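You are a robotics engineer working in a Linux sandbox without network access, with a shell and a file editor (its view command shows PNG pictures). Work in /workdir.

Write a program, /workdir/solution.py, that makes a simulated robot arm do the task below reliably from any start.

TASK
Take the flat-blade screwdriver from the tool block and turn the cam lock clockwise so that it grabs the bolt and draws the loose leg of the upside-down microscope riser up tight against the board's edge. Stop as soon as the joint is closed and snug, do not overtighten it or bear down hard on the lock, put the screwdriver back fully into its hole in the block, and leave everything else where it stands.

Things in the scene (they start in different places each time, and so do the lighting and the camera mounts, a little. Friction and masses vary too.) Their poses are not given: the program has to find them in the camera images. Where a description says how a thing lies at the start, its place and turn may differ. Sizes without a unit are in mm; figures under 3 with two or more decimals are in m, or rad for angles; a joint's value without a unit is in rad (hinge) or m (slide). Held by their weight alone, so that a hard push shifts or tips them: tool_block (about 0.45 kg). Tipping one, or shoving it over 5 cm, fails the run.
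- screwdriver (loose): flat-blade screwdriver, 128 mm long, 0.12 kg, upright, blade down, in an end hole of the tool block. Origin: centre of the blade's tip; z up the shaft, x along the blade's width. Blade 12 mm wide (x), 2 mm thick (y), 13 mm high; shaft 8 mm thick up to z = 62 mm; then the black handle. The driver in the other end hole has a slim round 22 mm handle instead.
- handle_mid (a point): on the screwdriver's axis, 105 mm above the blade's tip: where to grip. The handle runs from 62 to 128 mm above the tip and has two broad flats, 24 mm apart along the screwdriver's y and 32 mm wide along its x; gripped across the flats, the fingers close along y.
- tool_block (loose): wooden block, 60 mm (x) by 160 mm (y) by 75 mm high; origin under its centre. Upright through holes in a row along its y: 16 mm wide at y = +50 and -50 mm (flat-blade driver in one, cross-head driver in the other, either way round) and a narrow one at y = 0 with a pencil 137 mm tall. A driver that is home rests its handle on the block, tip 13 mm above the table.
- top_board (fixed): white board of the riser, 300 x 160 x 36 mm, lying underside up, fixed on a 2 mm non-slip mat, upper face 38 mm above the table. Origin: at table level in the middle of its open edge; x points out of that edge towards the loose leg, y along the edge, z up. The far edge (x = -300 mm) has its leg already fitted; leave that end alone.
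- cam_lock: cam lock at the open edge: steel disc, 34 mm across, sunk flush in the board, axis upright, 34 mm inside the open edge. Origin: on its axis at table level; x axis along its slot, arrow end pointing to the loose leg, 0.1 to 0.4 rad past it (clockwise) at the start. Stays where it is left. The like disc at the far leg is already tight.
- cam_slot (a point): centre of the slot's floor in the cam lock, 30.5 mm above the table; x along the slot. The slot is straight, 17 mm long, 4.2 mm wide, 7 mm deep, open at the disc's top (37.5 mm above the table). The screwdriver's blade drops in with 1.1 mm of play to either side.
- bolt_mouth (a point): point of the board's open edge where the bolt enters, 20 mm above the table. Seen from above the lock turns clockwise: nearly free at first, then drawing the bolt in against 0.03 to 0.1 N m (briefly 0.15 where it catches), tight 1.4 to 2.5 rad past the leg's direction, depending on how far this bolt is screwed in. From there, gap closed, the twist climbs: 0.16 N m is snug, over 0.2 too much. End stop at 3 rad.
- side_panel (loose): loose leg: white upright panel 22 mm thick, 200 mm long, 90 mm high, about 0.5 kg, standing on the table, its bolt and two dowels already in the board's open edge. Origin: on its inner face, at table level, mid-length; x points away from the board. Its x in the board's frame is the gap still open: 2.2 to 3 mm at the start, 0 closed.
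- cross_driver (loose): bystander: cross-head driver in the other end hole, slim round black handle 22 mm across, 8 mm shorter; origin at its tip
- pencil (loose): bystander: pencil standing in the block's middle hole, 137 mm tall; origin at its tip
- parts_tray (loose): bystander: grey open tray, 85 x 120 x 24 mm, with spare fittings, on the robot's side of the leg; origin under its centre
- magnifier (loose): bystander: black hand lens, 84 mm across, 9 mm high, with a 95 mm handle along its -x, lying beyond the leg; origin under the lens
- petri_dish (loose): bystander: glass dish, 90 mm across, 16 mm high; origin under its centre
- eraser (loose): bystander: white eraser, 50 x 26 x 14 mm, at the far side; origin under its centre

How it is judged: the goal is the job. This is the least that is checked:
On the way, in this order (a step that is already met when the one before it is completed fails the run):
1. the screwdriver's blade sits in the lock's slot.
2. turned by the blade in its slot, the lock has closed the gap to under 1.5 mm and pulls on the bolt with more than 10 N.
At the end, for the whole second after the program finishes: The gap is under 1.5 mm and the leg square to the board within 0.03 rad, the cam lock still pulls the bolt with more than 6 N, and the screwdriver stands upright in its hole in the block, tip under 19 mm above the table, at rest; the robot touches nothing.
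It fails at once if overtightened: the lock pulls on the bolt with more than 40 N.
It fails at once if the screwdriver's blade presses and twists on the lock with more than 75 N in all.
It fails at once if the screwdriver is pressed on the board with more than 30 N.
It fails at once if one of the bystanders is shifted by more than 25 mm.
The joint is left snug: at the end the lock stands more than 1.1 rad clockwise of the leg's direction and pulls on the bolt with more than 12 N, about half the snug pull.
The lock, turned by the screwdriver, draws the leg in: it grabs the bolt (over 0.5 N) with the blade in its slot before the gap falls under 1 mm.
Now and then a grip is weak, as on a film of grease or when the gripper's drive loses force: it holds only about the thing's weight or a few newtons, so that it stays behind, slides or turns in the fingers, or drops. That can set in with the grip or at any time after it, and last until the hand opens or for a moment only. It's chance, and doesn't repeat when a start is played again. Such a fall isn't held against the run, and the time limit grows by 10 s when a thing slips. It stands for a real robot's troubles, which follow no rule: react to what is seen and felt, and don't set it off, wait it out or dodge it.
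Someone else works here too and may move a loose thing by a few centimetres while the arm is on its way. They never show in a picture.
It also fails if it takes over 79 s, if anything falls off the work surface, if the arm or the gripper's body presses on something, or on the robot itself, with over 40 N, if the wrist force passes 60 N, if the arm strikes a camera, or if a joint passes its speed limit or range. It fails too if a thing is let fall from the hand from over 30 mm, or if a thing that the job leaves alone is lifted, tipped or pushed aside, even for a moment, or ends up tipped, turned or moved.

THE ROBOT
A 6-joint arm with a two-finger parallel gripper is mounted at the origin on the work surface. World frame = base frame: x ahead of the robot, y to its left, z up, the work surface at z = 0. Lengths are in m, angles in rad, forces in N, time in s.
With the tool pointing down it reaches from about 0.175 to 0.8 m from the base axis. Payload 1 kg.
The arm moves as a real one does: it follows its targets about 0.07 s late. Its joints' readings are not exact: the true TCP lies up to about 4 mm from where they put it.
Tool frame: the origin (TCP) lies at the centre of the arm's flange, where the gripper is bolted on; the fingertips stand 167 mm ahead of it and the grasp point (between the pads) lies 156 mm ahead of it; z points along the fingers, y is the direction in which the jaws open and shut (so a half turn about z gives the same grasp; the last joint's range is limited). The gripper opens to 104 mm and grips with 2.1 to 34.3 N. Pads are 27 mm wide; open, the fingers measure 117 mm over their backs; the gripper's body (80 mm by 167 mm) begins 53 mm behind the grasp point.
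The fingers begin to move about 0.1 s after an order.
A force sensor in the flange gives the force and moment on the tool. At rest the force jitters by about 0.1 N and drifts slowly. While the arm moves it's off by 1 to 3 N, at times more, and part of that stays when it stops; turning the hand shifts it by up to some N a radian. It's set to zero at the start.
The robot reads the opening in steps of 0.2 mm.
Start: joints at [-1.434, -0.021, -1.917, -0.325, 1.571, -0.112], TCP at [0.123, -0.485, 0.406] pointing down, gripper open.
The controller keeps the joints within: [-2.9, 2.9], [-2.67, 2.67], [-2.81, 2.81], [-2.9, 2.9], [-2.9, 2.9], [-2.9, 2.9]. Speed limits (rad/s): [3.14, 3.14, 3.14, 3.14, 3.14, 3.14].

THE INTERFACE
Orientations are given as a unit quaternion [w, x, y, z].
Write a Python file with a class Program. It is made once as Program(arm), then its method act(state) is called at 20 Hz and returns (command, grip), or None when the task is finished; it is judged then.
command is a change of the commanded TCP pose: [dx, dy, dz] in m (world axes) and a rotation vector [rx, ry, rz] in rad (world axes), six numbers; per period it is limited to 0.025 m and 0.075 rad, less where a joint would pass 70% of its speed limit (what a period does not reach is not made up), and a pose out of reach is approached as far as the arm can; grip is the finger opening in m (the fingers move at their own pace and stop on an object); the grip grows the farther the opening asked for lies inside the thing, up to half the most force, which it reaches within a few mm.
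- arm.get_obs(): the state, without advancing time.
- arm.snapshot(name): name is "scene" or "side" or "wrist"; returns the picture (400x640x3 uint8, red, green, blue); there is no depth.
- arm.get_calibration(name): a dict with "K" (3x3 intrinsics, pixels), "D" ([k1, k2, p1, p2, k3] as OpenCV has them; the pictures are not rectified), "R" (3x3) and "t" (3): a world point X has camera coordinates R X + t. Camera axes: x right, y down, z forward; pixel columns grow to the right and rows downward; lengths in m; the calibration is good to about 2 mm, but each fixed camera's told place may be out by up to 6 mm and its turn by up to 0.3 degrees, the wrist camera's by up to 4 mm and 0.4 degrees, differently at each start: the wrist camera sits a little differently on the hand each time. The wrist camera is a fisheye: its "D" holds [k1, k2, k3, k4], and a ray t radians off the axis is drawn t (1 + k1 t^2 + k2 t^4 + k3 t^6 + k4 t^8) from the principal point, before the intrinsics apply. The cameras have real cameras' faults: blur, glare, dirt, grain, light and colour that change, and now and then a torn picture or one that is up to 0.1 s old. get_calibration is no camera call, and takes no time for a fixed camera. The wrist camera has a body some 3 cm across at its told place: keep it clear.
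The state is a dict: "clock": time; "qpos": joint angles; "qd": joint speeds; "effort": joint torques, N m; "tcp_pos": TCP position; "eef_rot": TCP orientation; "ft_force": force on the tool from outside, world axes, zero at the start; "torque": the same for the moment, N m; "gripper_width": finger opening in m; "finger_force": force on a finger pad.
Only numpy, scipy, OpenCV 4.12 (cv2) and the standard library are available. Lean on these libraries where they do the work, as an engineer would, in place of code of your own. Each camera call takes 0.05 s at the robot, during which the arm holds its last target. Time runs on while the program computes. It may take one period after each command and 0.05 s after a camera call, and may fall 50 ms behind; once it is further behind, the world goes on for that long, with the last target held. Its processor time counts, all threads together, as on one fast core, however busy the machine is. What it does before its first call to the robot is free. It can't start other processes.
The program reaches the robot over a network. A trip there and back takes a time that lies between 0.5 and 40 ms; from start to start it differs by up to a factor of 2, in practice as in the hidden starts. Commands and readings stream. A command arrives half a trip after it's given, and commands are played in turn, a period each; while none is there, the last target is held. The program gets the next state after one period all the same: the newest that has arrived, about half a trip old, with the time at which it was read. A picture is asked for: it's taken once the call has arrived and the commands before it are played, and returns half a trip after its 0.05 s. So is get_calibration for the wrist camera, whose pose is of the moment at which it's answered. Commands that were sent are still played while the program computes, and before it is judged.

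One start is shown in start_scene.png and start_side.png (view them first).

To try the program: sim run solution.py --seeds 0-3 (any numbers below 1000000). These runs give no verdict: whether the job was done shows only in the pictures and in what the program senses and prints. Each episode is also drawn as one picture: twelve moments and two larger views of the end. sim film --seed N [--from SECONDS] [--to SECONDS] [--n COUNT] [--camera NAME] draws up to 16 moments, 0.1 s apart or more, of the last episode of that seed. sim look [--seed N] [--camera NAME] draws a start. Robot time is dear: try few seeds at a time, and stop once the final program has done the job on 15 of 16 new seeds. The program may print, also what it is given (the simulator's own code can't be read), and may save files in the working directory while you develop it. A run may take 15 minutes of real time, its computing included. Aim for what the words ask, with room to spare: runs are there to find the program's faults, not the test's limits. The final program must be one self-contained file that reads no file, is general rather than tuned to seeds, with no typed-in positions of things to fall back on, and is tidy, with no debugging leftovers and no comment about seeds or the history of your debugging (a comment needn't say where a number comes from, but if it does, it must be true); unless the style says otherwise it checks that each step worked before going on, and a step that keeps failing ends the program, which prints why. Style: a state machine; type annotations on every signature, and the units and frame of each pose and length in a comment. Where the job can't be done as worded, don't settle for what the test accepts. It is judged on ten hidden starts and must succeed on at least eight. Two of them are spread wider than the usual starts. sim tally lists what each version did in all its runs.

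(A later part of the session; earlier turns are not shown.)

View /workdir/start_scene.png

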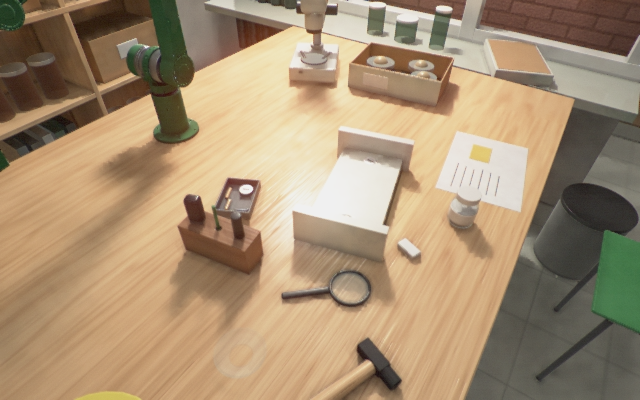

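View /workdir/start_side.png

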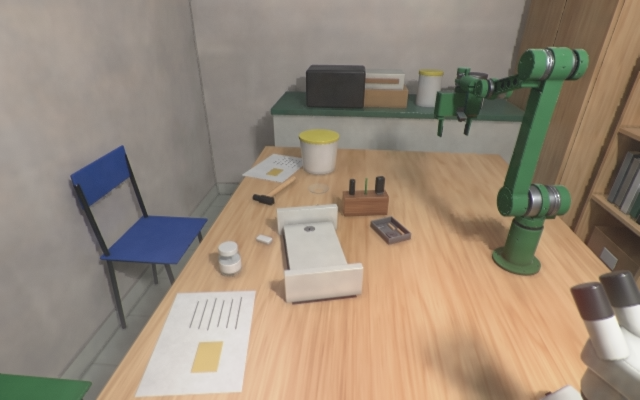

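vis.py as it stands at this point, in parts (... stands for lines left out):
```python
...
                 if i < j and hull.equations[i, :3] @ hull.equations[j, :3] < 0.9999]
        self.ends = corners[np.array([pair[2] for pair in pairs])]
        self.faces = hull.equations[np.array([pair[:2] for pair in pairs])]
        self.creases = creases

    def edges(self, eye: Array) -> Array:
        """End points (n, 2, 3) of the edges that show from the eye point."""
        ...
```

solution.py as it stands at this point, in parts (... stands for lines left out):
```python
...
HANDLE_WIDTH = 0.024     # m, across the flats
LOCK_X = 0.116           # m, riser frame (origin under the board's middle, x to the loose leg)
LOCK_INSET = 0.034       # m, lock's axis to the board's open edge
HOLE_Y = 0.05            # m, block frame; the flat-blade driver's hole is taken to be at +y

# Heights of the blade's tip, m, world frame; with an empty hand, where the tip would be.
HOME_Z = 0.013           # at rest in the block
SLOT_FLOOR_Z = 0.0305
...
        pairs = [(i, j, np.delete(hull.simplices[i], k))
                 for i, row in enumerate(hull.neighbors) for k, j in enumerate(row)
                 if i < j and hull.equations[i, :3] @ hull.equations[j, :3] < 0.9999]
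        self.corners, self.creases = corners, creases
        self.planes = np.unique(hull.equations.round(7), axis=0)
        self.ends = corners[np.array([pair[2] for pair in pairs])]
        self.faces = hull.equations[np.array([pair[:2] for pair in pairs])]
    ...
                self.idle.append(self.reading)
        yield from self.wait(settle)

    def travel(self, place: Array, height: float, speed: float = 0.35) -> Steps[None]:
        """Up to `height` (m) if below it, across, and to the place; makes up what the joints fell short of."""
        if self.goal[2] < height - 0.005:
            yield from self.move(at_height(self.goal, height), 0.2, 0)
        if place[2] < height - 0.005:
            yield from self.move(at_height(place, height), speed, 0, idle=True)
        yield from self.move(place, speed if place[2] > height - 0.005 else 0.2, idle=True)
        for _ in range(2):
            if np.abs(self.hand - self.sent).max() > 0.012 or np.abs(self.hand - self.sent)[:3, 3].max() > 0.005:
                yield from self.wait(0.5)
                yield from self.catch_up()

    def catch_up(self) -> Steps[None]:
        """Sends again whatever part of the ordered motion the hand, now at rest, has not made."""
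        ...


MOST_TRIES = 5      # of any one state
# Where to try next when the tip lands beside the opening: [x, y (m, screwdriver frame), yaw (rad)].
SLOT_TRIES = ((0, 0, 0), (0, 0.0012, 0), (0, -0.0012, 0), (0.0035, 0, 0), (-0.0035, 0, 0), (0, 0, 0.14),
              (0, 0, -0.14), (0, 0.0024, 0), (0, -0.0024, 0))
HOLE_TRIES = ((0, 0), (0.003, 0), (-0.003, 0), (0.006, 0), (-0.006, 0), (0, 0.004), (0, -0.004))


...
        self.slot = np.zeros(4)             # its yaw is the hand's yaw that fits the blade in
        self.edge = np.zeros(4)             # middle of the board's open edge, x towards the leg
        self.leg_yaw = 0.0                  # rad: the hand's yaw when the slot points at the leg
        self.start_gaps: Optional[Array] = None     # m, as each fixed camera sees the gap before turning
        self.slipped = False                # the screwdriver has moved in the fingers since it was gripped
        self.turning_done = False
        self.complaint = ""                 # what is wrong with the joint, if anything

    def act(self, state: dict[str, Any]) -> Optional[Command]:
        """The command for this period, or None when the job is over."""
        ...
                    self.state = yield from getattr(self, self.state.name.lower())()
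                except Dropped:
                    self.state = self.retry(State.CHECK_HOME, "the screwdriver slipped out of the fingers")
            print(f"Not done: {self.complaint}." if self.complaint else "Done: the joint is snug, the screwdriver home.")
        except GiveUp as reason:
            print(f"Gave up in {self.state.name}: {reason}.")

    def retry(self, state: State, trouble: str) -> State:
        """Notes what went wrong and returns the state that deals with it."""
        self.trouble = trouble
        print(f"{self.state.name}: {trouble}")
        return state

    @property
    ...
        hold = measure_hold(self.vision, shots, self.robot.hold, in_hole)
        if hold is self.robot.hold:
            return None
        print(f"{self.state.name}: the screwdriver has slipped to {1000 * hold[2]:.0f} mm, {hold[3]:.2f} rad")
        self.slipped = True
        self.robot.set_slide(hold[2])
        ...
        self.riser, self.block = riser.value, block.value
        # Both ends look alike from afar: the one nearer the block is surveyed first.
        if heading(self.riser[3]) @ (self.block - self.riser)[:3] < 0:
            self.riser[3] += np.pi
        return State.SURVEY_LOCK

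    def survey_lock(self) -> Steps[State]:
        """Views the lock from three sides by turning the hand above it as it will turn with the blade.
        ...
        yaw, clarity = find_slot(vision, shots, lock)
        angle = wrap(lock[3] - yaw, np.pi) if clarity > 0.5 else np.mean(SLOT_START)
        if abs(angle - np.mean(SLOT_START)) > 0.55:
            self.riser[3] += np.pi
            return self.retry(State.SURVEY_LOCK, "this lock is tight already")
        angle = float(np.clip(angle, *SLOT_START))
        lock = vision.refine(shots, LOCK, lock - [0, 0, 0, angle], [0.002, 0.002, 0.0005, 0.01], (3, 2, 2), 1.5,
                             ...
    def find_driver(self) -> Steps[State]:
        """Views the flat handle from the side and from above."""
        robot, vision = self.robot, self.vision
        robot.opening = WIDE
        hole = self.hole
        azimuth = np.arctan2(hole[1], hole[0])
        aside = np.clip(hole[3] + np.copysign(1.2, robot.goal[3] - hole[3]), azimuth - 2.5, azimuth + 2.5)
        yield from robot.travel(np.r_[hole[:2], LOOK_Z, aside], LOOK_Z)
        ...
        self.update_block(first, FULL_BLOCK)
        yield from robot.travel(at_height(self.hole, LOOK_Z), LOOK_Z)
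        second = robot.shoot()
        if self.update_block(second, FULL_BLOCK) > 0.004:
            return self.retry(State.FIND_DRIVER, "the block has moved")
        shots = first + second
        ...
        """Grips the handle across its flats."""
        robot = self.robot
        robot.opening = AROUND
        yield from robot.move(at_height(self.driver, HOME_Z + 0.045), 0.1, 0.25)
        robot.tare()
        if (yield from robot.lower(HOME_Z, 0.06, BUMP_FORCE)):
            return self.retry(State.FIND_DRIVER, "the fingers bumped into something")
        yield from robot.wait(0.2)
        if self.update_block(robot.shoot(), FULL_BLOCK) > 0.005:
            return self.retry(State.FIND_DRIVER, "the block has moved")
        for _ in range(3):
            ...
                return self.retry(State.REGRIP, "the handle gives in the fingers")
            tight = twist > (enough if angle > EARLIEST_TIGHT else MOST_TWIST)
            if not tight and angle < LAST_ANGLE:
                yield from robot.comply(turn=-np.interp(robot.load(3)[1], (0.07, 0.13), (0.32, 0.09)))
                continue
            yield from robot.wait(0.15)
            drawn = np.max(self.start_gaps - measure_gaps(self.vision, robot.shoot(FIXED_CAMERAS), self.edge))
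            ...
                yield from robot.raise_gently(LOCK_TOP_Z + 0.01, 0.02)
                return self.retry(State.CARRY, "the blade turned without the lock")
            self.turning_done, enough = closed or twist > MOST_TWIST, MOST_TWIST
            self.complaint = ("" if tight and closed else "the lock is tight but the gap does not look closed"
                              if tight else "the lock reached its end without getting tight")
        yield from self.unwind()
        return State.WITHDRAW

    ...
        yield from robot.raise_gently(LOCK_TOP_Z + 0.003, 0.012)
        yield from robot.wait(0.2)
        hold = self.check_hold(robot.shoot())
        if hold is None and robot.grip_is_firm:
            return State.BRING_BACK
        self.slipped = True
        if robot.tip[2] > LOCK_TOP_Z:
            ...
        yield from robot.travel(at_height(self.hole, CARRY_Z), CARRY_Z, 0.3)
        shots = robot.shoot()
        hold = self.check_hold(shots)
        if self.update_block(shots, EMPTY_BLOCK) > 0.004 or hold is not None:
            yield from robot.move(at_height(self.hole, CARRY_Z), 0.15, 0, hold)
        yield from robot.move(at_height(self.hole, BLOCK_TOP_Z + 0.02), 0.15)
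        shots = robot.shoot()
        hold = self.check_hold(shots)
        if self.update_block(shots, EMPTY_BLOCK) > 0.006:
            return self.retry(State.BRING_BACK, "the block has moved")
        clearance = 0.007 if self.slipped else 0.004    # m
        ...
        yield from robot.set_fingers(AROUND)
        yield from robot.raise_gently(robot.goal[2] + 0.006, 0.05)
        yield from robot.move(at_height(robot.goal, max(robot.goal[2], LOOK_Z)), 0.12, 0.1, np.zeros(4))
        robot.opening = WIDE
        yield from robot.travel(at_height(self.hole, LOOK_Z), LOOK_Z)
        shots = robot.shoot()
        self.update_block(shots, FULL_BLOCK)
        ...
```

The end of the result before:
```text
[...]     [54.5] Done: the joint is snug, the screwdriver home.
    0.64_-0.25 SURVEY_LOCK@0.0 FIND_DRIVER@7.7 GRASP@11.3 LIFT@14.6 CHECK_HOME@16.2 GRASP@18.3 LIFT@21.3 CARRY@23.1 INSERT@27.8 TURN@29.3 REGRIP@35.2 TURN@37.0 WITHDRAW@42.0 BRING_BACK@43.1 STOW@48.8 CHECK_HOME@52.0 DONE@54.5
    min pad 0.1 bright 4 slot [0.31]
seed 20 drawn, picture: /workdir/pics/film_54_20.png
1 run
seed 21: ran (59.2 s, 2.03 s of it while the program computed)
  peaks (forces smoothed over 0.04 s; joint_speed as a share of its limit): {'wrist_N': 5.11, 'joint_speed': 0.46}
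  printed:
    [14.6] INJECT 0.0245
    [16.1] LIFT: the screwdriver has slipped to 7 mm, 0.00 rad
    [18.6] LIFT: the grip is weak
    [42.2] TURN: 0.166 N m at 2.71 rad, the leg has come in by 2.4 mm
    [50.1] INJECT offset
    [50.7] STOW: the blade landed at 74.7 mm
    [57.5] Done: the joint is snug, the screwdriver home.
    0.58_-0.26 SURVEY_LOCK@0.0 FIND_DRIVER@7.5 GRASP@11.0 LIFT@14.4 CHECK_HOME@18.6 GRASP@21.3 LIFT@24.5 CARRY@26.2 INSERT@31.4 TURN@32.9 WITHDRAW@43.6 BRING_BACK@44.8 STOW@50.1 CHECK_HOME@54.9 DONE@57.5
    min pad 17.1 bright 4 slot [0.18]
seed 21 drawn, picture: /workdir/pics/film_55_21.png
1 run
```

```bash
cd /workdir; mk(){ (cat solution.py wrap.py inj.py; echo "FAULTS=$2") > dev_$1.py; }
mk A "[('CARRY',1.5,2,0.02405,True)]"
mk B "[('BRING_BACK',2,2,0.0242,True)]"
(sim run dev_A.py --seeds 22 > oA; sim run dev_B.py --seeds 23 > oB); cat oA oB
```

```text
seed 22: ran (53.93 s, 2.18 s of it while the program computed)
  peaks (forces smoothed over 0.04 s; joint_speed as a share of its limit): {'wrist_N': 4.06, 'joint_speed': 0.44}
  printed:
    [16.0] LIFT: the screwdriver slipped out of the fingers
    [24.4] INJECT 0.02405
    [26.4] CARRY: the screwdriver has slipped to 8 mm, 0.00 rad
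    [38.2] TURN: 0.165 N m at 2.16 rad, the leg has come in by 2.1 mm
    [52.1] Done: the joint is snug, the screwdriver home.
    0.45_-0.37 SURVEY_LOCK@0.0 FIND_DRIVER@7.7 GRASP@11.5 LIFT@14.7 CHECK_HOME@16.0 GRASP@18.1 LIFT@21.1 CARRY@22.9 INSERT@27.6 REGRIP@29.7 TURN@31.5 WITHDRAW@39.3 BRING_BACK@40.5 STOW@46.3 CHECK_HOME@49.6 DONE@52.1
    min pad 4.5 bright 4 slot [0.21]
seed 22 drawn, picture: /workdir/pics/film_56_22.png
1 run
seed 23: ran (46.6 s, 1.63 s of it while the program computed)
  peaks (forces smoothed over 0.04 s; joint_speed as a share of its limit): {'wrist_N': 1.93, 'joint_speed': 0.44}
  printed:
    [30.0] TURN: 0.168 N m at 2.25 rad, the leg has come in by 2.2 mm
    [34.5] INJECT 0.0242
    [35.2] BRING_BACK: the screwdriver has slipped to 15 mm, 0.00 rad
    [44.9] Done: the joint is snug, the screwdriver home.
    0.51_-0.27 SURVEY_LOCK@0.0 FIND_DRIVER@7.6 GRASP@11.1 LIFT@14.4 CARRY@16.2 INSERT@21.1 TURN@22.6 WITHDRAW@31.3 BRING_BACK@32.5 STOW@38.0 CHECK_HOME@42.3 DONE@44.9
    min pad 17.1 bright 155 slot [0.28]
seed 23 drawn, picture: /workdir/pics/film_57_23.png
1 run
```

```bash
cd /workdir; python3 - <<'E'
s=open('solution.py').read()
def rep(a,b):
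    global s
    assert s.count(a)==1,(s.count(a),a)
    s=s.replace(a,b)
rep("        self.corners, self.creases = corners, creases\n","        self.creases = creases\n")
rep('''    def travel(self, place: Array, height: float, speed: float = 0.35) -> Steps[None]:
        """Up to `height` (m) if below it, across, and to the place; makes up what the joints fell short of."""
        if self.goal[2] < height - 0.005:
            yield from self.move(at_height(self.goal, height), 0.2, 0)
        if place[2] < height - 0.005:
            yield from self.move(at_height(place, height), speed, 0, idle=True)
        yield from self.move(place, speed if place[2] > height - 0.005 else 0.2, idle=True)
        for _ in range(2):
            if np.abs(self.hand - self.sent).max() > 0.012 or np.abs(self.hand - self.sent)[:3, 3].max() > 0.005:
                yield from self.wait(0.5)
                yield from self.catch_up()
''','''    def rise_to(self, height: float) -> Steps[None]:
        """Straight up to `height` (m, world), if the tip is below it."""
        if self.goal[2] < height - 0.002:
            yield from self.move(at_height(self.goal, height), 0.2, 0)

    def travel(self, place: Array, height: float, speed: float = 0.35) -> Steps[None]:
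        """To a place by way of `height` (m, world), at up to `speed` m/s; makes up what the joints fell short of."""
        yield from self.rise_to(height)
        if place[2] < height:
            yield from self.move(at_height(place, height), speed, 0, idle=True)
        yield from self.move(place, 0.2 if place[2] < height else speed, idle=True)
        shortfall = np.abs(self.hand - self.sent)
        if shortfall[:3, :3].max() > 0.012 or shortfall[:3, 3].max() > 0.005:     # rad, m
            yield from self.wait(0.5)
            yield from self.catch_up()
            yield from self.wait(0.4)
''')
rep('''        robot.opening = WIDE
        hole = self.hole
''','''        yield from robot.rise_to(LOOK_Z)
        robot.opening = WIDE
        hole = self.hole
''')
rep('''        yield from robot.move(at_height(self.driver, HOME_Z + 0.045), 0.1, 0.25)
''','''        yield from robot.move(at_height(self.driver, HOME_Z + 0.045), 0.1, 0)      # fingertips just above the handle
        yield from robot.set_fingers(AROUND)
''')
rep('''            self.riser[3] += np.pi
            return self.retry(State.SURVEY_LOCK''','''            self.riser[3] += np.pi
            self.vision = Vision()
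            return self.retry(State.SURVEY_LOCK''')
rep('''    def retry(self, state: State, trouble: str) -> State:
        """Notes what went wrong and returns the state that deals with it."""
        self.trouble = trouble
        print(f"{self.state.name}: {trouble}")
''','''    def report(self, news: str) -> None:
        """Tells the operator what the present state has found."""
        print(f"{self.state.name}: {news}")

    def retry(self, state: State, trouble: str) -> State:
        """Notes what went wrong and returns the state that deals with it."""
        self.trouble = trouble
        self.report(trouble)
''')
rep('print(f"{self.state.name}: the screwdriver has slipped','self.report(f"the screwdriver has slipped')
for k in ('GRASP','INSERT','TURN','STOW'): rep(f'print(f"{k}: ','self.report(f"')
rep('''            print(f"Not done: {self.complaint}." if self.complaint else "Done: the joint is snug, the screwdriver home.")
''','''            print(f"Not done: {self.complaint}." if self.complaint else "Done: joint snug, screwdriver home.")
''')
rep('''            self.complaint = ("" if tight and closed else "the lock is tight but the gap does not look closed"
                              if tight else "the lock reached its end without getting tight")
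''','''            if not tight:
                self.complaint = "the lock reached its end without getting tight"
            elif self.turning_done and not closed:
                self.complaint = "the lock is tight but the gap does not look closed"
''')
rep('''                yield from robot.comply(turn=-np.interp(robot.load(3)[1], (0.07, 0.13), (0.32, 0.09)))
''','''                rate = np.interp(robot.load(3)[1], (0.07, 0.13), (0.32, 0.09))      # N m -> rad/s
                yield from robot.comply(turn=-rate)
''')
rep('''        if hold is None and robot.grip_is_firm:
            return State.BRING_BACK''','''        if hold is None and robot.grip_is_firm:
            return State.BRING_BACK''')
rep('''        if self.update_block(second, FULL_BLOCK) > 0.004:''','''        if self.update_block(second, FULL_BLOCK) > BLOCK_MOVED:''')
rep('''FULL_BLOCK) > 0.005:''','''FULL_BLOCK) > BLOCK_MOVED:''')
rep('''EMPTY_BLOCK) > 0.004 or''','''EMPTY_BLOCK) > BLOCK_MOVED or''')
rep('''EMPTY_BLOCK) > 0.006:''','''EMPTY_BLOCK) > BLOCK_MOVED:''')
rep('''HOLE_Y = 0.05            # m, block frame; the flat-blade driver's hole is taken to be at +y
''','''HOLE_Y = 0.05            # m, block frame; the flat-blade driver's hole is taken to be at +y
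BLOCK_MOVED = 0.005      # m; a larger change between two sightings means that someone moved the block
''')
rep('''HOLE_TRIES = (''','''# The same for the hole: [x, y (m, screwdriver frame)].
HOLE_TRIES = (''')
rep("lands beside the opening:","lands beside the slot:")
rep('''        self.start_gaps: Optional[Array] = None     # m, as each fixed camera sees the gap before turning
        self.slipped = False                # the screwdriver has moved in the fingers since it was gripped
        self.turning_done = False
''','''        self.start_gaps: Optional[Array] = None     # m, as each fixed camera sees the gap before turning
        # How the job stands.
        self.slipped = False                # the screwdriver has moved in the fingers since it was gripped
        self.turning_done = False
''')
open('solution.py','w').write(s)
E
awk 'length>120{print FILENAME": "FNR": "length}' solution.py; sed -n '/^class Dropped/,$p' solution.py
(cat solution.py wrap.py; cat <<'E'
_look=_P.look
def look(s):
    r=yield from _look(s); s.riser[3]+=np.pi; return r
_P.look=look
E
) > dev_A.py; sim run dev_A.py --seeds 26
```

```text
class Dropped(Exception):
    """The screwdriver has left the fingers."""


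class Robot:
    """Moves the blade's tip (or, with an empty hand, where it would be) and tells what it feels."""

    def __init__(self, arm: Any, state: dict[str, Any]) -> None:
        self.arm = arm
        self.cameras: dict[str, Camera] = {}
        self.opening = WIDE                 # m, as ordered
        self.holding = False
        self.hold = np.zeros(4)
        self.history: deque[Array] = deque(maxlen=8)    # newest [force (N), moment (N m)], offset removed
        self.idle: list[Array] = []                     # [yaw terms, raw reading] while touching nothing
        self.offset = np.zeros((3, 6))                  # the sensor's offset per yaw term
        self.zero = np.zeros(6)
        self.sense(state)
        self.goal = np.r_[self.hand[:3, 3] - [0, 0, GRASP_Z + HANDLE_MID], self.yaw]    # place ordered for the tip
        self.sent = self.hand_for(self.goal, self.hold)                                 # tool -> world as ordered

    @staticmethod
    def hand_for(place: Array, hold: Array) -> Array:
        """Tool -> world pose (4x4, m) that stands the screwdriver, held so, at a place."""
        return upright(place) @ np.linalg.inv(in_hand(hold))

    def sense(self, state: dict[str, Any]) -> None:
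        """Takes in the newest state."""
        self.hand = transform(Rotation.from_quat(state["eef_rot"], scalar_first=True).as_matrix(), state["tcp_pos"])
        self.yaw = float(np.arctan2(self.hand[0, 1], -self.hand[1, 1]))
        self.width, self.pad_force = float(state["gripper_width"]), float(state["finger_force"])
        self.reading = np.r_[1, np.sin(self.yaw), np.cos(self.yaw), state["ft_force"], state["torque"]]
        self.history.append(self.reading[3:] - self.reading[:3] @ self.offset)

    @property
    def tip(self) -> Array:
        """Where the blade's tip is (m, world)."""
        return (self.hand @ in_hand(self.hold))[:3, 3]

    @property
    def grip_is_firm(self) -> bool:
        """Whether the pads lie on the handle's flats and press well."""
        return abs(self.width - HANDLE_WIDTH) < 0.001 and self.pad_force > FIRM_GRIP

    def learn_offset(self) -> None:
        """Fits the force sensor's offset, which varies with the hand's yaw, to the idle readings."""
        idle = np.array(self.idle)
        self.offset = np.linalg.lstsq(idle[:, :3], idle[:, 3:], rcond=None)[0]

    def tare(self) -> None:
        """Takes the present load as none; the twist is left to the fitted offset, which is steadier."""
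        self.zero = np.mean(list(self.history)[-5:], axis=0) * [1, 1, 1, 1, 1, 0]

    def load(self, count: int) -> tuple[Array, float]:
        """Force (N, world) on the tip and twist (N m) about the upright through it, over `count` readings."""
        wrench = np.mean(list(self.history)[-count:], axis=0) - self.zero
        x, y, z = self.tip - self.hand[:3, 3]
        # The moment tells the sideways force far more finely than the force reading does.
        force = np.array([(wrench[4] + x * wrench[2]) / z, (y * wrench[2] - wrench[3]) / z, wrench[2]])
        return force, float(wrench[5] - x * force[1] + y * force[0])

    def shoot(self, names: Sequence[str] = CAMERAS, count: int = 1) -> list[Shot]:
        """A shot from each named camera, each the mean of `count` pictures; the arm must be at rest."""
        raw = []
        for name in names:
            pictures = [self.arm.snapshot(name) for _ in range(count)]
            raw.append((name, pictures, self.arm.get_calibration(name)))
        self.sense(self.arm.get_obs())
        parts = gripper_parts(self.width)
        shots = []
        for name, pictures, calibration in raw:
            if name not in self.cameras:
                self.cameras[name] = Camera(calibration, fisheye=name == "wrist")
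            told = transform(calibration["R"], calibration["t"])
            shots.append(Shot(name, self.cameras[name], pictures, told, self.hand, parts))
        return shots

    def step(self, goal: Array) -> Steps[None]:
        """One period, ordering the tip to a place close by."""
        target = self.hand_for(goal, self.hold)
        turn = Rotation.from_matrix(target[:3, :3] @ self.sent[:3, :3].T).as_rotvec()
        command = np.r_[target[:3, 3] - self.sent[:3, 3], turn]
        self.goal, self.sent = goal, target
        yield command, self.opening
        if self.holding and self.width < HANDLE_WIDTH - 0.005:
            self.holding = False
            raise Dropped

    def wait(self, seconds: float) -> Steps[None]:
        """Stands still."""
        for _ in range(round(seconds / PERIOD)):
            yield from self.step(self.goal)

    def move(self, place: Array, speed: float = 0.35, settle: float = 0.35, hold: Optional[Array] = None,
             idle: bool = False) -> Steps[None]:
        """Smooth straight move of the tip to a place, at up to `speed` m/s, then `settle` s of rest.

        hold: the hold to go by from now on; idle: nothing is touched, so the readings show the offset.
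        """
        start, end = np.r_[self.goal, self.hold], np.r_[place, self.hold if hold is None else hold]
        way = np.linalg.norm(self.hand_for(end[:4], end[4:])[:3, 3] - self.sent[:3, 3])
        way = max(way, np.linalg.norm(end[:3] - start[:3]))
        turn = np.hypot(end[3] - start[3], end[7] - start[7])
        count = int(np.ceil(max(0.25, 1.5 * way / speed, 1.5 * turn / 1.4) / PERIOD))
        for share in np.arange(1, count + 1) / count:
            between = start + share * share * (3 - 2 * share) * (end - start)
            self.hold = between[4:]
            yield from self.step(between[:4])
            if idle:
                self.idle.append(self.reading)
        yield from self.wait(settle)

    def rise_to(self, height: float) -> Steps[None]:
        """Straight up to `height` (m, world), if the tip is below it."""
        if self.goal[2] < height - 0.002:
            yield from self.move(at_height(self.goal, height), 0.2, 0)

    def travel(self, place: Array, height: float, speed: float = 0.35) -> Steps[None]:
        """To a place by way of `height` (m, world), at up to `speed` m/s; makes up what the joints fell short of."""
        yield from self.rise_to(height)
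        if place[2] < height:
            yield from self.move(at_height(place, height), speed, 0, idle=True)
        yield from self.move(place, 0.2 if place[2] < height else speed, idle=True)
        shortfall = np.abs(self.hand - self.sent)
        if shortfall[:3, :3].max() > 0.012 or shortfall[:3, 3].max() > 0.005:     # rad, m
            yield from self.wait(0.5)
            yield from self.catch_up()
            yield from self.wait(0.4)

    def catch_up(self) -> Steps[None]:
        """Sends again whatever part of the ordered motion the hand, now at rest, has not made."""
        turn = Rotation.from_matrix(self.sent[:3, :3] @ self.hand[:3, :3].T).as_rotvec()
        missing = np.r_[self.sent[:3, 3] - self.hand[:3, 3], turn * (np.linalg.norm(turn) > 0.004)]
        count = int(np.ceil(np.abs(missing / np.repeat([0.005, 0.03], 3)).max()))
        for _ in range(count):
            yield missing / count, self.opening

    def lower(self, z: float, speed: float, limit: float) -> Steps[bool]:
        """Lowers the tip to z (m) at `speed` m/s; stops and eases off if it feels over `limit` N. True if so."""
        pace, rest = 0.0, 0
        while rest < 3:
            left = max(self.goal[2] - z, 0.0)
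            pace = min(speed, pace + 0.008, np.sqrt(0.3 * left), left / PERIOD)
            rest += left < 1e-5
            yield from self.comply(-pace)
            if self.load(2)[0][2] > limit:
                yield from self.step(at_height(self.goal, max(self.goal[2], self.tip[2])))
                return True
        return False

    def comply(self, rise: float = 0.0, turn: float = 0.0) -> Steps[None]:
        """One period of rising (m/s) and turning (rad/s, anticlockwise), giving way to sideways force."""
        force = self.load(2)[0][:2]
        give = 0.0009 * np.clip(force - np.clip(force, -0.25, 0.25), -4, 4)     # m/s
        yield from self.step(self.goal + PERIOD * np.r_[give, rise, turn])

    def raise_gently(self, z: float, speed: float) -> Steps[None]:
        """Raises the tip to z (m) at up to `speed` m/s; starts slowly, as joints that reverse throw it sideways."""
        start = self.goal[2]
        while self.goal[2] < z - 1e-4:
            risen, left = self.goal[2] - start, z - self.goal[2]
            yield from self.comply(min(speed, 0.004 + 3 * risen, np.sqrt(0.3 * left), left / PERIOD))

    def set_fingers(self, opening: float) -> Steps[None]:
        """Orders an opening (m) and waits until the fingers have stopped."""
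        self.opening, self.holding = opening, False
        yield from self.wait(0.3)
        for _ in range(20):
            before = self.width
            yield from self.wait(0.1)
            if abs(self.width - before) < 0.0003:
                break

    def grip(self, tip_z: float) -> Steps[bool]:
        """Closes the hand on the handle of the screwdriver whose tip is at tip_z (m). True if the grip is firm."""
        yield from self.set_fingers(SHUT)
        self.holding = self.width > HANDLE_WIDTH - 0.005
        self.set_slide(self.hold[2] + self.tip[2] - tip_z)
        return self.grip_is_firm

    def set_slide(self, slide: float) -> None:
        """Takes the screwdriver to have slid out by `slide` (m); the hand stays where it is."""
        self.goal = self.goal - [0, 0, slide - self.hold[2], 0]
        self.hold = np.array([*self.hold[:2], slide, self.hold[3]])


# ------------------------------------------------------------------ the task


class State(Enum):
    """The steps of the job; each has a method of the same name in Program."""
    LOOK = auto()
    SURVEY_LOCK = auto()
    FIND_DRIVER = auto()
    GRASP = auto()
    LIFT = auto()
    CARRY = auto()
    INSERT = auto()
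    TURN = auto()
    REGRIP = auto()
    WITHDRAW = auto()
    BRING_BACK = auto()
    STOW = auto()
    CHECK_HOME = auto()
    DONE = auto()


class GiveUp(Exception):
    """The job cannot go on; the message says why."""


MOST_TRIES = 5      # of any one state
# Where to try next when the tip lands beside the slot: [x, y (m, screwdriver frame), yaw (rad)].
SLOT_TRIES = ((0, 0, 0), (0, 0.0012, 0), (0, -0.0012, 0), (0.0035, 0, 0), (-0.0035, 0, 0), (0, 0, 0.14),
              (0, 0, -0.14), (0, 0.0024, 0), (0, -0.0024, 0))
# The same for the hole: [x, y (m, screwdriver frame)].
HOLE_TRIES = ((0, 0), (0.003, 0), (-0.003, 0), (0.006, 0), (-0.006, 0), (0, 0.004), (0, -0.004))


class Program:
    """The state machine. Each state is a generator of commands that returns the next state."""

    def __init__(self, arm: Any) -> None:
        self.arm = arm
        self.vision = Vision()
        self.robot: Robot
        self.steps: Optional[Steps[None]] = None
        self.state = State.LOOK
        self.tries: Counter[State] = Counter()
        self.trouble = ""                   # why the last step had to be done again
        self.overview: list[Shot] = []      # the fixed cameras' shots with the arm out of the way
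        # Places, m and rad, world frame.
        self.riser = np.zeros(4)
        self.block = np.zeros(4)
        self.driver = np.zeros(4)           # as it stands in the block
        self.slot = np.zeros(4)             # its yaw is the hand's yaw that fits the blade in
        self.edge = np.zeros(4)             # middle of the board's open edge, x towards the leg
        self.leg_yaw = 0.0                  # rad: the hand's yaw when the slot points at the leg
        self.start_gaps: Optional[Array] = None     # m, as each fixed camera sees the gap before turning
        # How the job stands.
        self.slipped = False                # the screwdriver has moved in the fingers since it was gripped
        self.turning_done = False
        self.complaint = ""                 # what is wrong with the joint, if anything

    def act(self, state: dict[str, Any]) -> Optional[Command]:
        """The command for this period, or None when the job is over."""
        if self.steps is None:
            self.robot = Robot(self.arm, state)
            self.steps = self.run()
        else:
            self.robot.sense(state)
        return next(self.steps, None)

    def run(self) -> Steps[None]:
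        """Runs the states in turn until the job is done or one of them keeps failing."""
        try:
            while self.state is not State.DONE:
                self.tries[self.state] += 1
                if self.tries[self.state] > MOST_TRIES:
                    raise GiveUp(f"it keeps failing: {self.trouble}")
                try:
                    self.state = yield from getattr(self, self.state.name.lower())()
                except Dropped:
                    self.state = self.retry(State.CHECK_HOME, "the screwdriver slipped out of the fingers")
            print(f"Not done: {self.complaint}." if self.complaint else "Done: joint snug, screwdriver home.")
        except GiveUp as reason:
            print(f"Gave up in {self.state.name}: {reason}.")

    def report(self, news: str) -> None:
        """Tells the operator what the present state has found."""
        print(f"{self.state.name}: {news}")

    def retry(self, state: State, trouble: str) -> State:
        """Notes what went wrong and returns the state that deals with it."""
        self.trouble = trouble
        self.report(trouble)
        return state

    @property
    def hole(self) -> Array:
        """Place (m, rad, world) of the flat-blade driver's hole, with the yaw at which the hand works there."""
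        hole = beside(self.block, 0, HOLE_Y)
        return np.r_[hole[:3], easy_yaw(hole, hole[3] + np.pi / 2)]

    def update_block(self, shots: Sequence[Shot], model: Model) -> float:
        """Finds the block again; returns how far (m) its hole is from where it was thought to be."""
        before, fit = self.hole, track_block(self.vision, shots, model, self.block)
        if fit.support < LEAST_SUPPORT:
            return 0.0
        self.block = fit.value
        return float(np.linalg.norm((self.hole - before)[:2]))

    def update_driver(self, shots: Sequence[Shot]) -> bool:
        """Finds the screwdriver's exact place in its hole; False if it is not at home."""
        found = find_handle(self.vision, shots, self.block)
        if found.support < LEAST_SUPPORT:
            return False
        place = self.vision.refine(shots, FLAT_HANDLE, found.value, [0.001, 0.001, 0.001, 0.1], (3, 2, 2), 2).value
        self.driver = np.r_[place[:3], self.hole[3] + wrap(place[3] - self.hole[3], np.pi)]
        return True

    def check_hold(self, shots: Sequence[Shot], in_hole: bool = False) -> Optional[Array]:
        """The new hold if the screwdriver has slipped in the fingers, else None."""
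        hold = measure_hold(self.vision, shots, self.robot.hold, in_hole)
< truncated lines 305-322 >
...[:3] < 0:
            self.riser[3] += np.pi
        return State.SURVEY_LOCK

    def survey_lock(self) -> Steps[State]:
        """Views the lock from three sides by turning the hand above it as it will turn with the blade.

        That gives the lock's place, the wrist camera's error and the force sensor's offset.
        """
        robot, vision = self.robot, self.vision
        lock = beside(self.riser, LOCK_X, 0)
        leg_yaw = easy_yaw(lock, lock[3] - np.pi / 2) + np.pi / 2
        shots = []
        for angle in (2.9, 1.55, 0.2):
            yield from robot.travel(np.r_[lock[:2], LOOK_Z, leg_yaw - angle], LOOK_Z)
            shots += robot.shoot(("wrist",), 2)
        yield from robot.catch_up()
        hints = [vision.search([shot], RISER, self.riser, 0.028, 0.002, (-0.02, 0, 0.02), 8).value for shot in shots]
        riser = vision.refine(shots + self.overview, RISER, np.mean(hints, 0), [0.004, 0.004, 0.002, 0.02],
                              (4, 4, 3, 2), 5, learn=True, hints=hints + [self.riser] * 2)
        if riser.support < LEAST_SUPPORT:
            self.vision = Vision()
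            return self.retry(State.LOOK, "the wrist camera does not find the riser")
        self.riser = riser.value
        lock = beside(self.riser, LOCK_X, 0)
        yaw, clarity = find_slot(vision, shots, lock)
        angle = wrap(lock[3] - yaw, np.pi) if clarity > 0.5 else np.mean(SLOT_START)
        if abs(angle - np.mean(SLOT_START)) > 0.55:
            self.riser[3] += np.pi
            self.vision = Vision()
            return self.retry(State.SURVEY_LOCK, "this lock is tight already")
        angle = float(np.clip(angle, *SLOT_START))
        lock = vision.refine(shots, LOCK, lock - [0, 0, 0, angle], [0.002, 0.002, 0.0005, 0.01], (3, 2, 2), 1.5,
                             learn=True).value
        self.leg_yaw = leg_yaw + wrap(self.riser[3] - leg_yaw, np.pi)
        self.slot = np.r_[lock[:3], self.leg_yaw - angle]
        self.edge = beside(np.r_[lock[:3], self.riser[3]], LOCK_INSET, 0)
        block = vision.refine(self.overview, ANY_BLOCK, self.block, [0.005, 0.005, 0.001, 0.05]).value
        self.block = flat_end_forward(vision, self.overview, block)
        return State.FIND_DRIVER

    def find_driver(self) -> Steps[State]:
        """Views the flat handle from the side and from above."""
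        robot, vision = self.robot, self.vision
        yield from robot.rise_to(LOOK_Z)
        robot.opening = WIDE
        hole = self.hole
        azimuth = np.arctan2(hole[1], hole[0])
        aside = np.clip(hole[3] + np.copysign(1.2, robot.goal[3] - hole[3]), azimuth - 2.5, azimuth + 2.5)
        yield from robot.travel(np.r_[hole[:2], LOOK_Z, aside], LOOK_Z)
        first = robot.shoot()
        self.update_block(first, FULL_BLOCK)
        yield from robot.travel(at_height(self.hole, LOOK_Z), LOOK_Z)
        second = robot.shoot()
        if self.update_block(second, FULL_BLOCK) > BLOCK_MOVED:
            return self.retry(State.FIND_DRIVER, "the block has moved")
        shots = first + second
        block = vision.refine(shots, FULL_BLOCK, self.block, [0.003, 0.003, 0.002, 0.03])
        if block.support > LEAST_SUPPORT:
            self.block = vision.refine(shots, FULL_BLOCK, block.value, [0.003, 0.003, 0.002, 0.03], (2,),
                                       learn=True).value
            if flat_end_forward(vision, shots, self.block) is self.block and self.update_driver(shots):
                return State.GRASP
        _, red = colour_plans(vision, second[:2])
        self.block = flat_end_forward(vision, second, find_block(vision, second[:2], red).value)
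        return self.retry(State.FIND_DRIVER, "the flat handle is not where it was expected")

    def grasp(self) -> Steps[State]:
        """Grips the handle across its flats."""
        robot = self.robot
        robot.opening = AROUND
        yield from robot.move(at_height(self.driver, HOME_Z + 0.045), 0.1, 0)      # fingertips just above the handle
        yield from robot.set_fingers(AROUND)
        robot.tare()
        if (yield from robot.lower(HOME_Z, 0.06, BUMP_FORCE)):
            return self.retry(State.FIND_DRIVER, "the fingers bumped into something")
        yield from robot.wait(0.2)
        if self.update_block(robot.shoot(), FULL_BLOCK) > BLOCK_MOVED:
            return self.retry(State.FIND_DRIVER, "the block has moved")
        for _ in range(3):
            if (yield from robot.grip(HOME_Z)):
                self.slipped = False
                return State.LIFT
            self.report(f"poor grip, {1000 * robot.width:.1f} mm at {robot.pad_force:.1f} N")
            yield from robot.set_fingers(AROUND)
        return self.retry(State.FIND_DRIVER, "no firm grip on the flats")

    def lift(self) -> Steps[State]:
        """Draws the screwdriver up and checks that it came along while its hole can still catch it."""
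        robot = self.robot
        robot.tare()
        yield from robot.raise_gently(BLOCK_TOP_Z - 0.015, 0.06)
        yield from robot.wait(0.2)
        if self.check_hold(robot.shoot(), in_hole=True) is None and robot.grip_is_firm:
            return State.CARRY
        yield from self.seat()
        return self.retry(State.CHECK_HOME, "the grip is weak")

    def carry(self) -> Steps[State]:
        """Brings the blade over the slot, high enough for a screwdriver that has slid down."""
        robot = self.robot
        yield from robot.travel(at_height(self.slot, LOCK_TOP_Z + 0.037), CARRY_Z, 0.3)
        robot.learn_offset()
        shots = robot.shoot()
        if self.start_gaps is None:
            self.start_gaps = measure_gaps(self.vision, shots[:2], self.edge)
        hold = self.check_hold(shots)
        clearance = 0.007 if self.slipped else 0.003    # m
        yield from robot.move(at_height(self.slot, LOCK_TOP_Z + clearance), 0.08, 0.45, hold)
        return State.INSERT

    def insert(self) -> Steps[State]:
        """Creeps into the slot, stopping just short of its floor; feels around if the blade lands on the lock."""
        robot = self.robot
        robot.tare()
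        for x, y, turn in SLOT_TRIES:
            if x or y or turn:
                yield from robot.raise_gently(robot.tip[2] + 0.003, 0.008)
                yield from robot.wait(0.15)
                yield from robot.move(at_height(beside(self.slot, x, y), robot.goal[2]) + [0, 0, 0, turn], 0.02, 0.25)
                robot.tare()
            touched = yield from robot.lower(WORK_Z, 0.007, TOUCH_FORCE)
            if not touched or robot.tip[2] < (SLOT_FLOOR_Z + LOCK_TOP_Z) / 2:
                return State.REGRIP if self.slipped else State.TURN
            self.report(f"the blade landed at {1000 * robot.tip[2]:.1f} mm")
        yield from robot.raise_gently(LOCK_TOP_Z + 0.01, 0.03)
        return self.retry(State.CARRY, "the blade does not go into the slot")

    def turn(self) -> Steps[State]:
        """Turns clockwise, slower as the twist climbs, until the joint is closed and snug."""
        robot = self.robot
        enough = SNUG_TWIST
        while not self.turning_done:
            angle, twist = self.leg_yaw - robot.goal[3], robot.load(6)[1]
            if not robot.grip_is_firm:
                yield from self.unwind()
                return self.retry(State.REGRIP, "the handle gives in the fingers")
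            tight = twist > (enough if angle > EARLIEST_TIGHT else MOST_TWIST)
            if not tight and angle < LAST_ANGLE:
                rate = np.interp(robot.load(3)[1], (0.07, 0.13), (0.32, 0.09))      # N m -> rad/s
                yield from robot.comply(turn=-rate)
                continue
            yield from robot.wait(0.15)
            drawn = np.max(self.start_gaps - measure_gaps(self.vision, robot.shoot(FIXED_CAMERAS), self.edge))
            self.report(f"{twist:.3f} N m at {angle:.2f} rad, the leg has come in by {1000 * drawn:.1f} mm")
            closed = drawn > LEAST_DRAW
            if not tight and not closed:
                yield from robot.raise_gently(LOCK_TOP_Z + 0.01, 0.02)
                return self.retry(State.CARRY, "the blade turned without the lock")
            self.turning_done, enough = closed or twist > MOST_TWIST, MOST_TWIST
            if not tight:
                self.complaint = "the lock reached its end without getting tight"
            elif self.turning_done and not closed:
                self.complaint = "the lock is tight but the gap does not look closed"
        yield from self.unwind()
        return State.WITHDRAW

    def unwind(self) -> Steps[None]:
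        """Turns back until the blade is slack in the slot; the lock stays where it is."""
        robot = self.robot
        start = robot.goal[3]
        while robot.goal[3] < start + 0.4 and (robot.load(2)[1] > 0.03 or robot.width > HANDLE_WIDTH + 0.0005):
            yield from robot.comply(turn=0.3)
        for turn in [0.3] * 5 + [0.0] * 5:
            yield from robot.comply(turn=turn)
        self.slot[3] = robot.goal[3]

    def regrip(self) -> Steps[State]:
        """Stands the screwdriver in the slot, opens the fingers a little around it and grips afresh."""
        robot = self.robot
        yield from robot.lower(SLOT_FLOOR_Z - 0.003, 0.007, TOUCH_FORCE)
        yield from robot.set_fingers(LOOSE)
        yield from robot.move(np.r_[self.slot[:2], SLOT_FLOOR_Z, robot.goal[3]], 0.04, 0.25, np.zeros(4))
        robot.tare()
        if not (yield from robot.grip(SLOT_FLOOR_Z)):
            if not robot.holding:
                raise Dropped
            return self.retry(State.REGRIP, "the new grip is poor")
        self.slipped = False
        yield from robot.raise_gently(WORK_Z, 0.005)
        return State.WITHDRAW if self.turning_done else State.TURN

    def withdraw(self) -> Steps[State]:
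        """Lifts the blade out of the slot and checks that the screwdriver came along."""
        robot = self.robot
        if not robot.grip_is_firm:
            return self.retry(State.REGRIP, "the grip is weak")
        yield from robot.raise_gently(LOCK_TOP_Z + 0.003, 0.012)
        yield from robot.wait(0.2)
        hold = self.check_hold(robot.shoot())
        if hold is None and robot.grip_is_firm:
            return State.BRING_BACK
        self.slipped = True
        if robot.tip[2] > LOCK_TOP_Z:
            yield from robot.move(at_height(self.slot, LOCK_TOP_Z + 0.004), 0.03, 0.3, hold)
        return self.retry(State.INSERT, "the screwdriver is not held well")

    def bring_back(self) -> Steps[State]:
        """Brings the blade over its hole, wherever the block is now."""
        robot = self.robot
        yield from robot.travel(at_height(self.hole, CARRY_Z), CARRY_Z, 0.3)
        shots = robot.shoot()
        hold = self.check_hold(shots)
        if self.update_block(shots, EMPTY_BLOCK) > BLOCK_MOVED or hold is not None:
            yield from robot.move(at_height(self.hole, CARRY_Z), 0.15, 0, hold)
        yield from robot.move(at_height(self.hole, BLOCK_TOP_Z + 0.02), 0.15)
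        shots = robot.shoot()
        hold = self.check_hold(shots)
        if self.update_block(shots, EMPTY_BLOCK) > BLOCK_MOVED:
            return self.retry(State.BRING_BACK, "the block has moved")
        clearance = 0.007 if self.slipped else 0.004    # m
        yield from robot.move(at_height(self.hole, BLOCK_TOP_Z + clearance), 0.05, 0.35, hold)
        return State.STOW

    def stow(self) -> Steps[State]:
        """Creeps into the hole, feeling around if the blade lands on the block, and seats the screwdriver."""
        robot = self.robot
        robot.tare()
        for x, y in HOLE_TRIES:
            if x or y:
                yield from robot.raise_gently(max(robot.tip[2], BLOCK_TOP_Z) + 0.003, 0.03)
                yield from robot.wait(0.15)
                yield from robot.move(at_height(beside(self.hole, x, y), robot.goal[2]), 0.03, 0.25)
                robot.tare()
            touched = yield from robot.lower(BLOCK_TOP_Z - (0.014 if self.slipped else 0.008), 0.012, TOUCH_FORCE)
            if not touched and (yield from self.seat()):
                return State.CHECK_HOME
            self.report(f"the blade landed at {1000 * robot.tip[2]:.1f} mm")
        yield from robot.raise_gently(BLOCK_TOP_Z + 0.01, 0.03)
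        return self.retry(State.BRING_BACK, "the blade does not go into the hole")

    def seat(self) -> Steps[bool]:
        """With the blade in the hole, lowers the handle onto the block. False if it sticks well above."""
        robot = self.robot
        doubt = 0.010 if self.slipped else 0.005    # m, how far the tip's height may be off
        if not (yield from robot.lower(HOME_Z + doubt, 0.05, BUMP_FORCE)):
            yield from robot.lower(HOME_Z - doubt, 0.01, TOUCH_FORCE)
        return robot.tip[2] < (HOME_Z + BLOCK_TOP_Z) / 2

    def check_home(self) -> Steps[State]:
        """Lets go, backs away upwards and checks that the screwdriver stands fully in its hole."""
        robot = self.robot
        yield from robot.set_fingers(AROUND)
        yield from robot.raise_gently(robot.goal[2] + 0.006, 0.05)
        yield from robot.move(at_height(robot.goal, max(robot.goal[2], LOOK_Z)), 0.12, 0.1, np.zeros(4))
        robot.opening = WIDE
        yield from robot.travel(at_height(self.hole, LOOK_Z), LOOK_Z)
        shots = robot.shoot()
        self.update_block(shots, FULL_BLOCK)
        if not self.update_driver(shots):
            raise GiveUp("the screwdriver is neither in the hand nor at home in its hole")
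        return State.DONE if self.turning_done else State.GRASP
seed 26: stopped at 79.00 s: out of time (79.0 s, 2.29 s of it while the program computed)
  peaks (forces smoothed over 0.04 s; joint_speed as a share of its limit): {'wrist_N': 3.73, 'joint_speed': 0.44}
  printed:
    [13.7] FIND_DRIVER: the block has moved
    [17.7] FIND_DRIVER: the block has moved
    [21.7] FIND_DRIVER: the block has moved
    [25.8] FIND_DRIVER: the block has moved
    [41.9] INSERT: the blade landed at 37.9 mm
    [43.7] INSERT: the blade landed at 37.9 mm
    [45.5] INSERT: the blade landed at 37.9 mm
    [47.3] INSERT: the blade landed at 37.9 mm
    [49.4] INSERT: the blade landed at 37.9 mm
    [51.2] INSERT: the blade landed at 37.9 mm
    [53.1] INSERT: the blade landed at 37.9 mm
    [54.9] INSERT: the blade landed at 37.9 mm
    [56.8] INSERT: the blade landed at 37.9 mm
    [57.6] INSERT: the blade does not go into the slot
    [61.6] INSERT: the blade landed at 37.9 mm
    [63.4] INSERT: the blade landed at 37.9 mm
    [65.2] INSERT: the blade landed at 37.9 mm
    [67.1] INSERT: the blade landed at 37.9 mm
    [69.1] INSERT: the blade landed at 37.9 mm
    [71.0] INSERT: the blade landed at 37.9 mm
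    [72.9] INSERT: the blade landed at 37.9 mm
    [74.7] INSERT: the blade landed at 37.9 mm
    [76.6] INSERT: the blade landed at 37.9 mm
    [77.4] INSERT: the blade does not go into the slot
seed 26 drawn, picture: /workdir/pics/film_58_26.png
1 run
```

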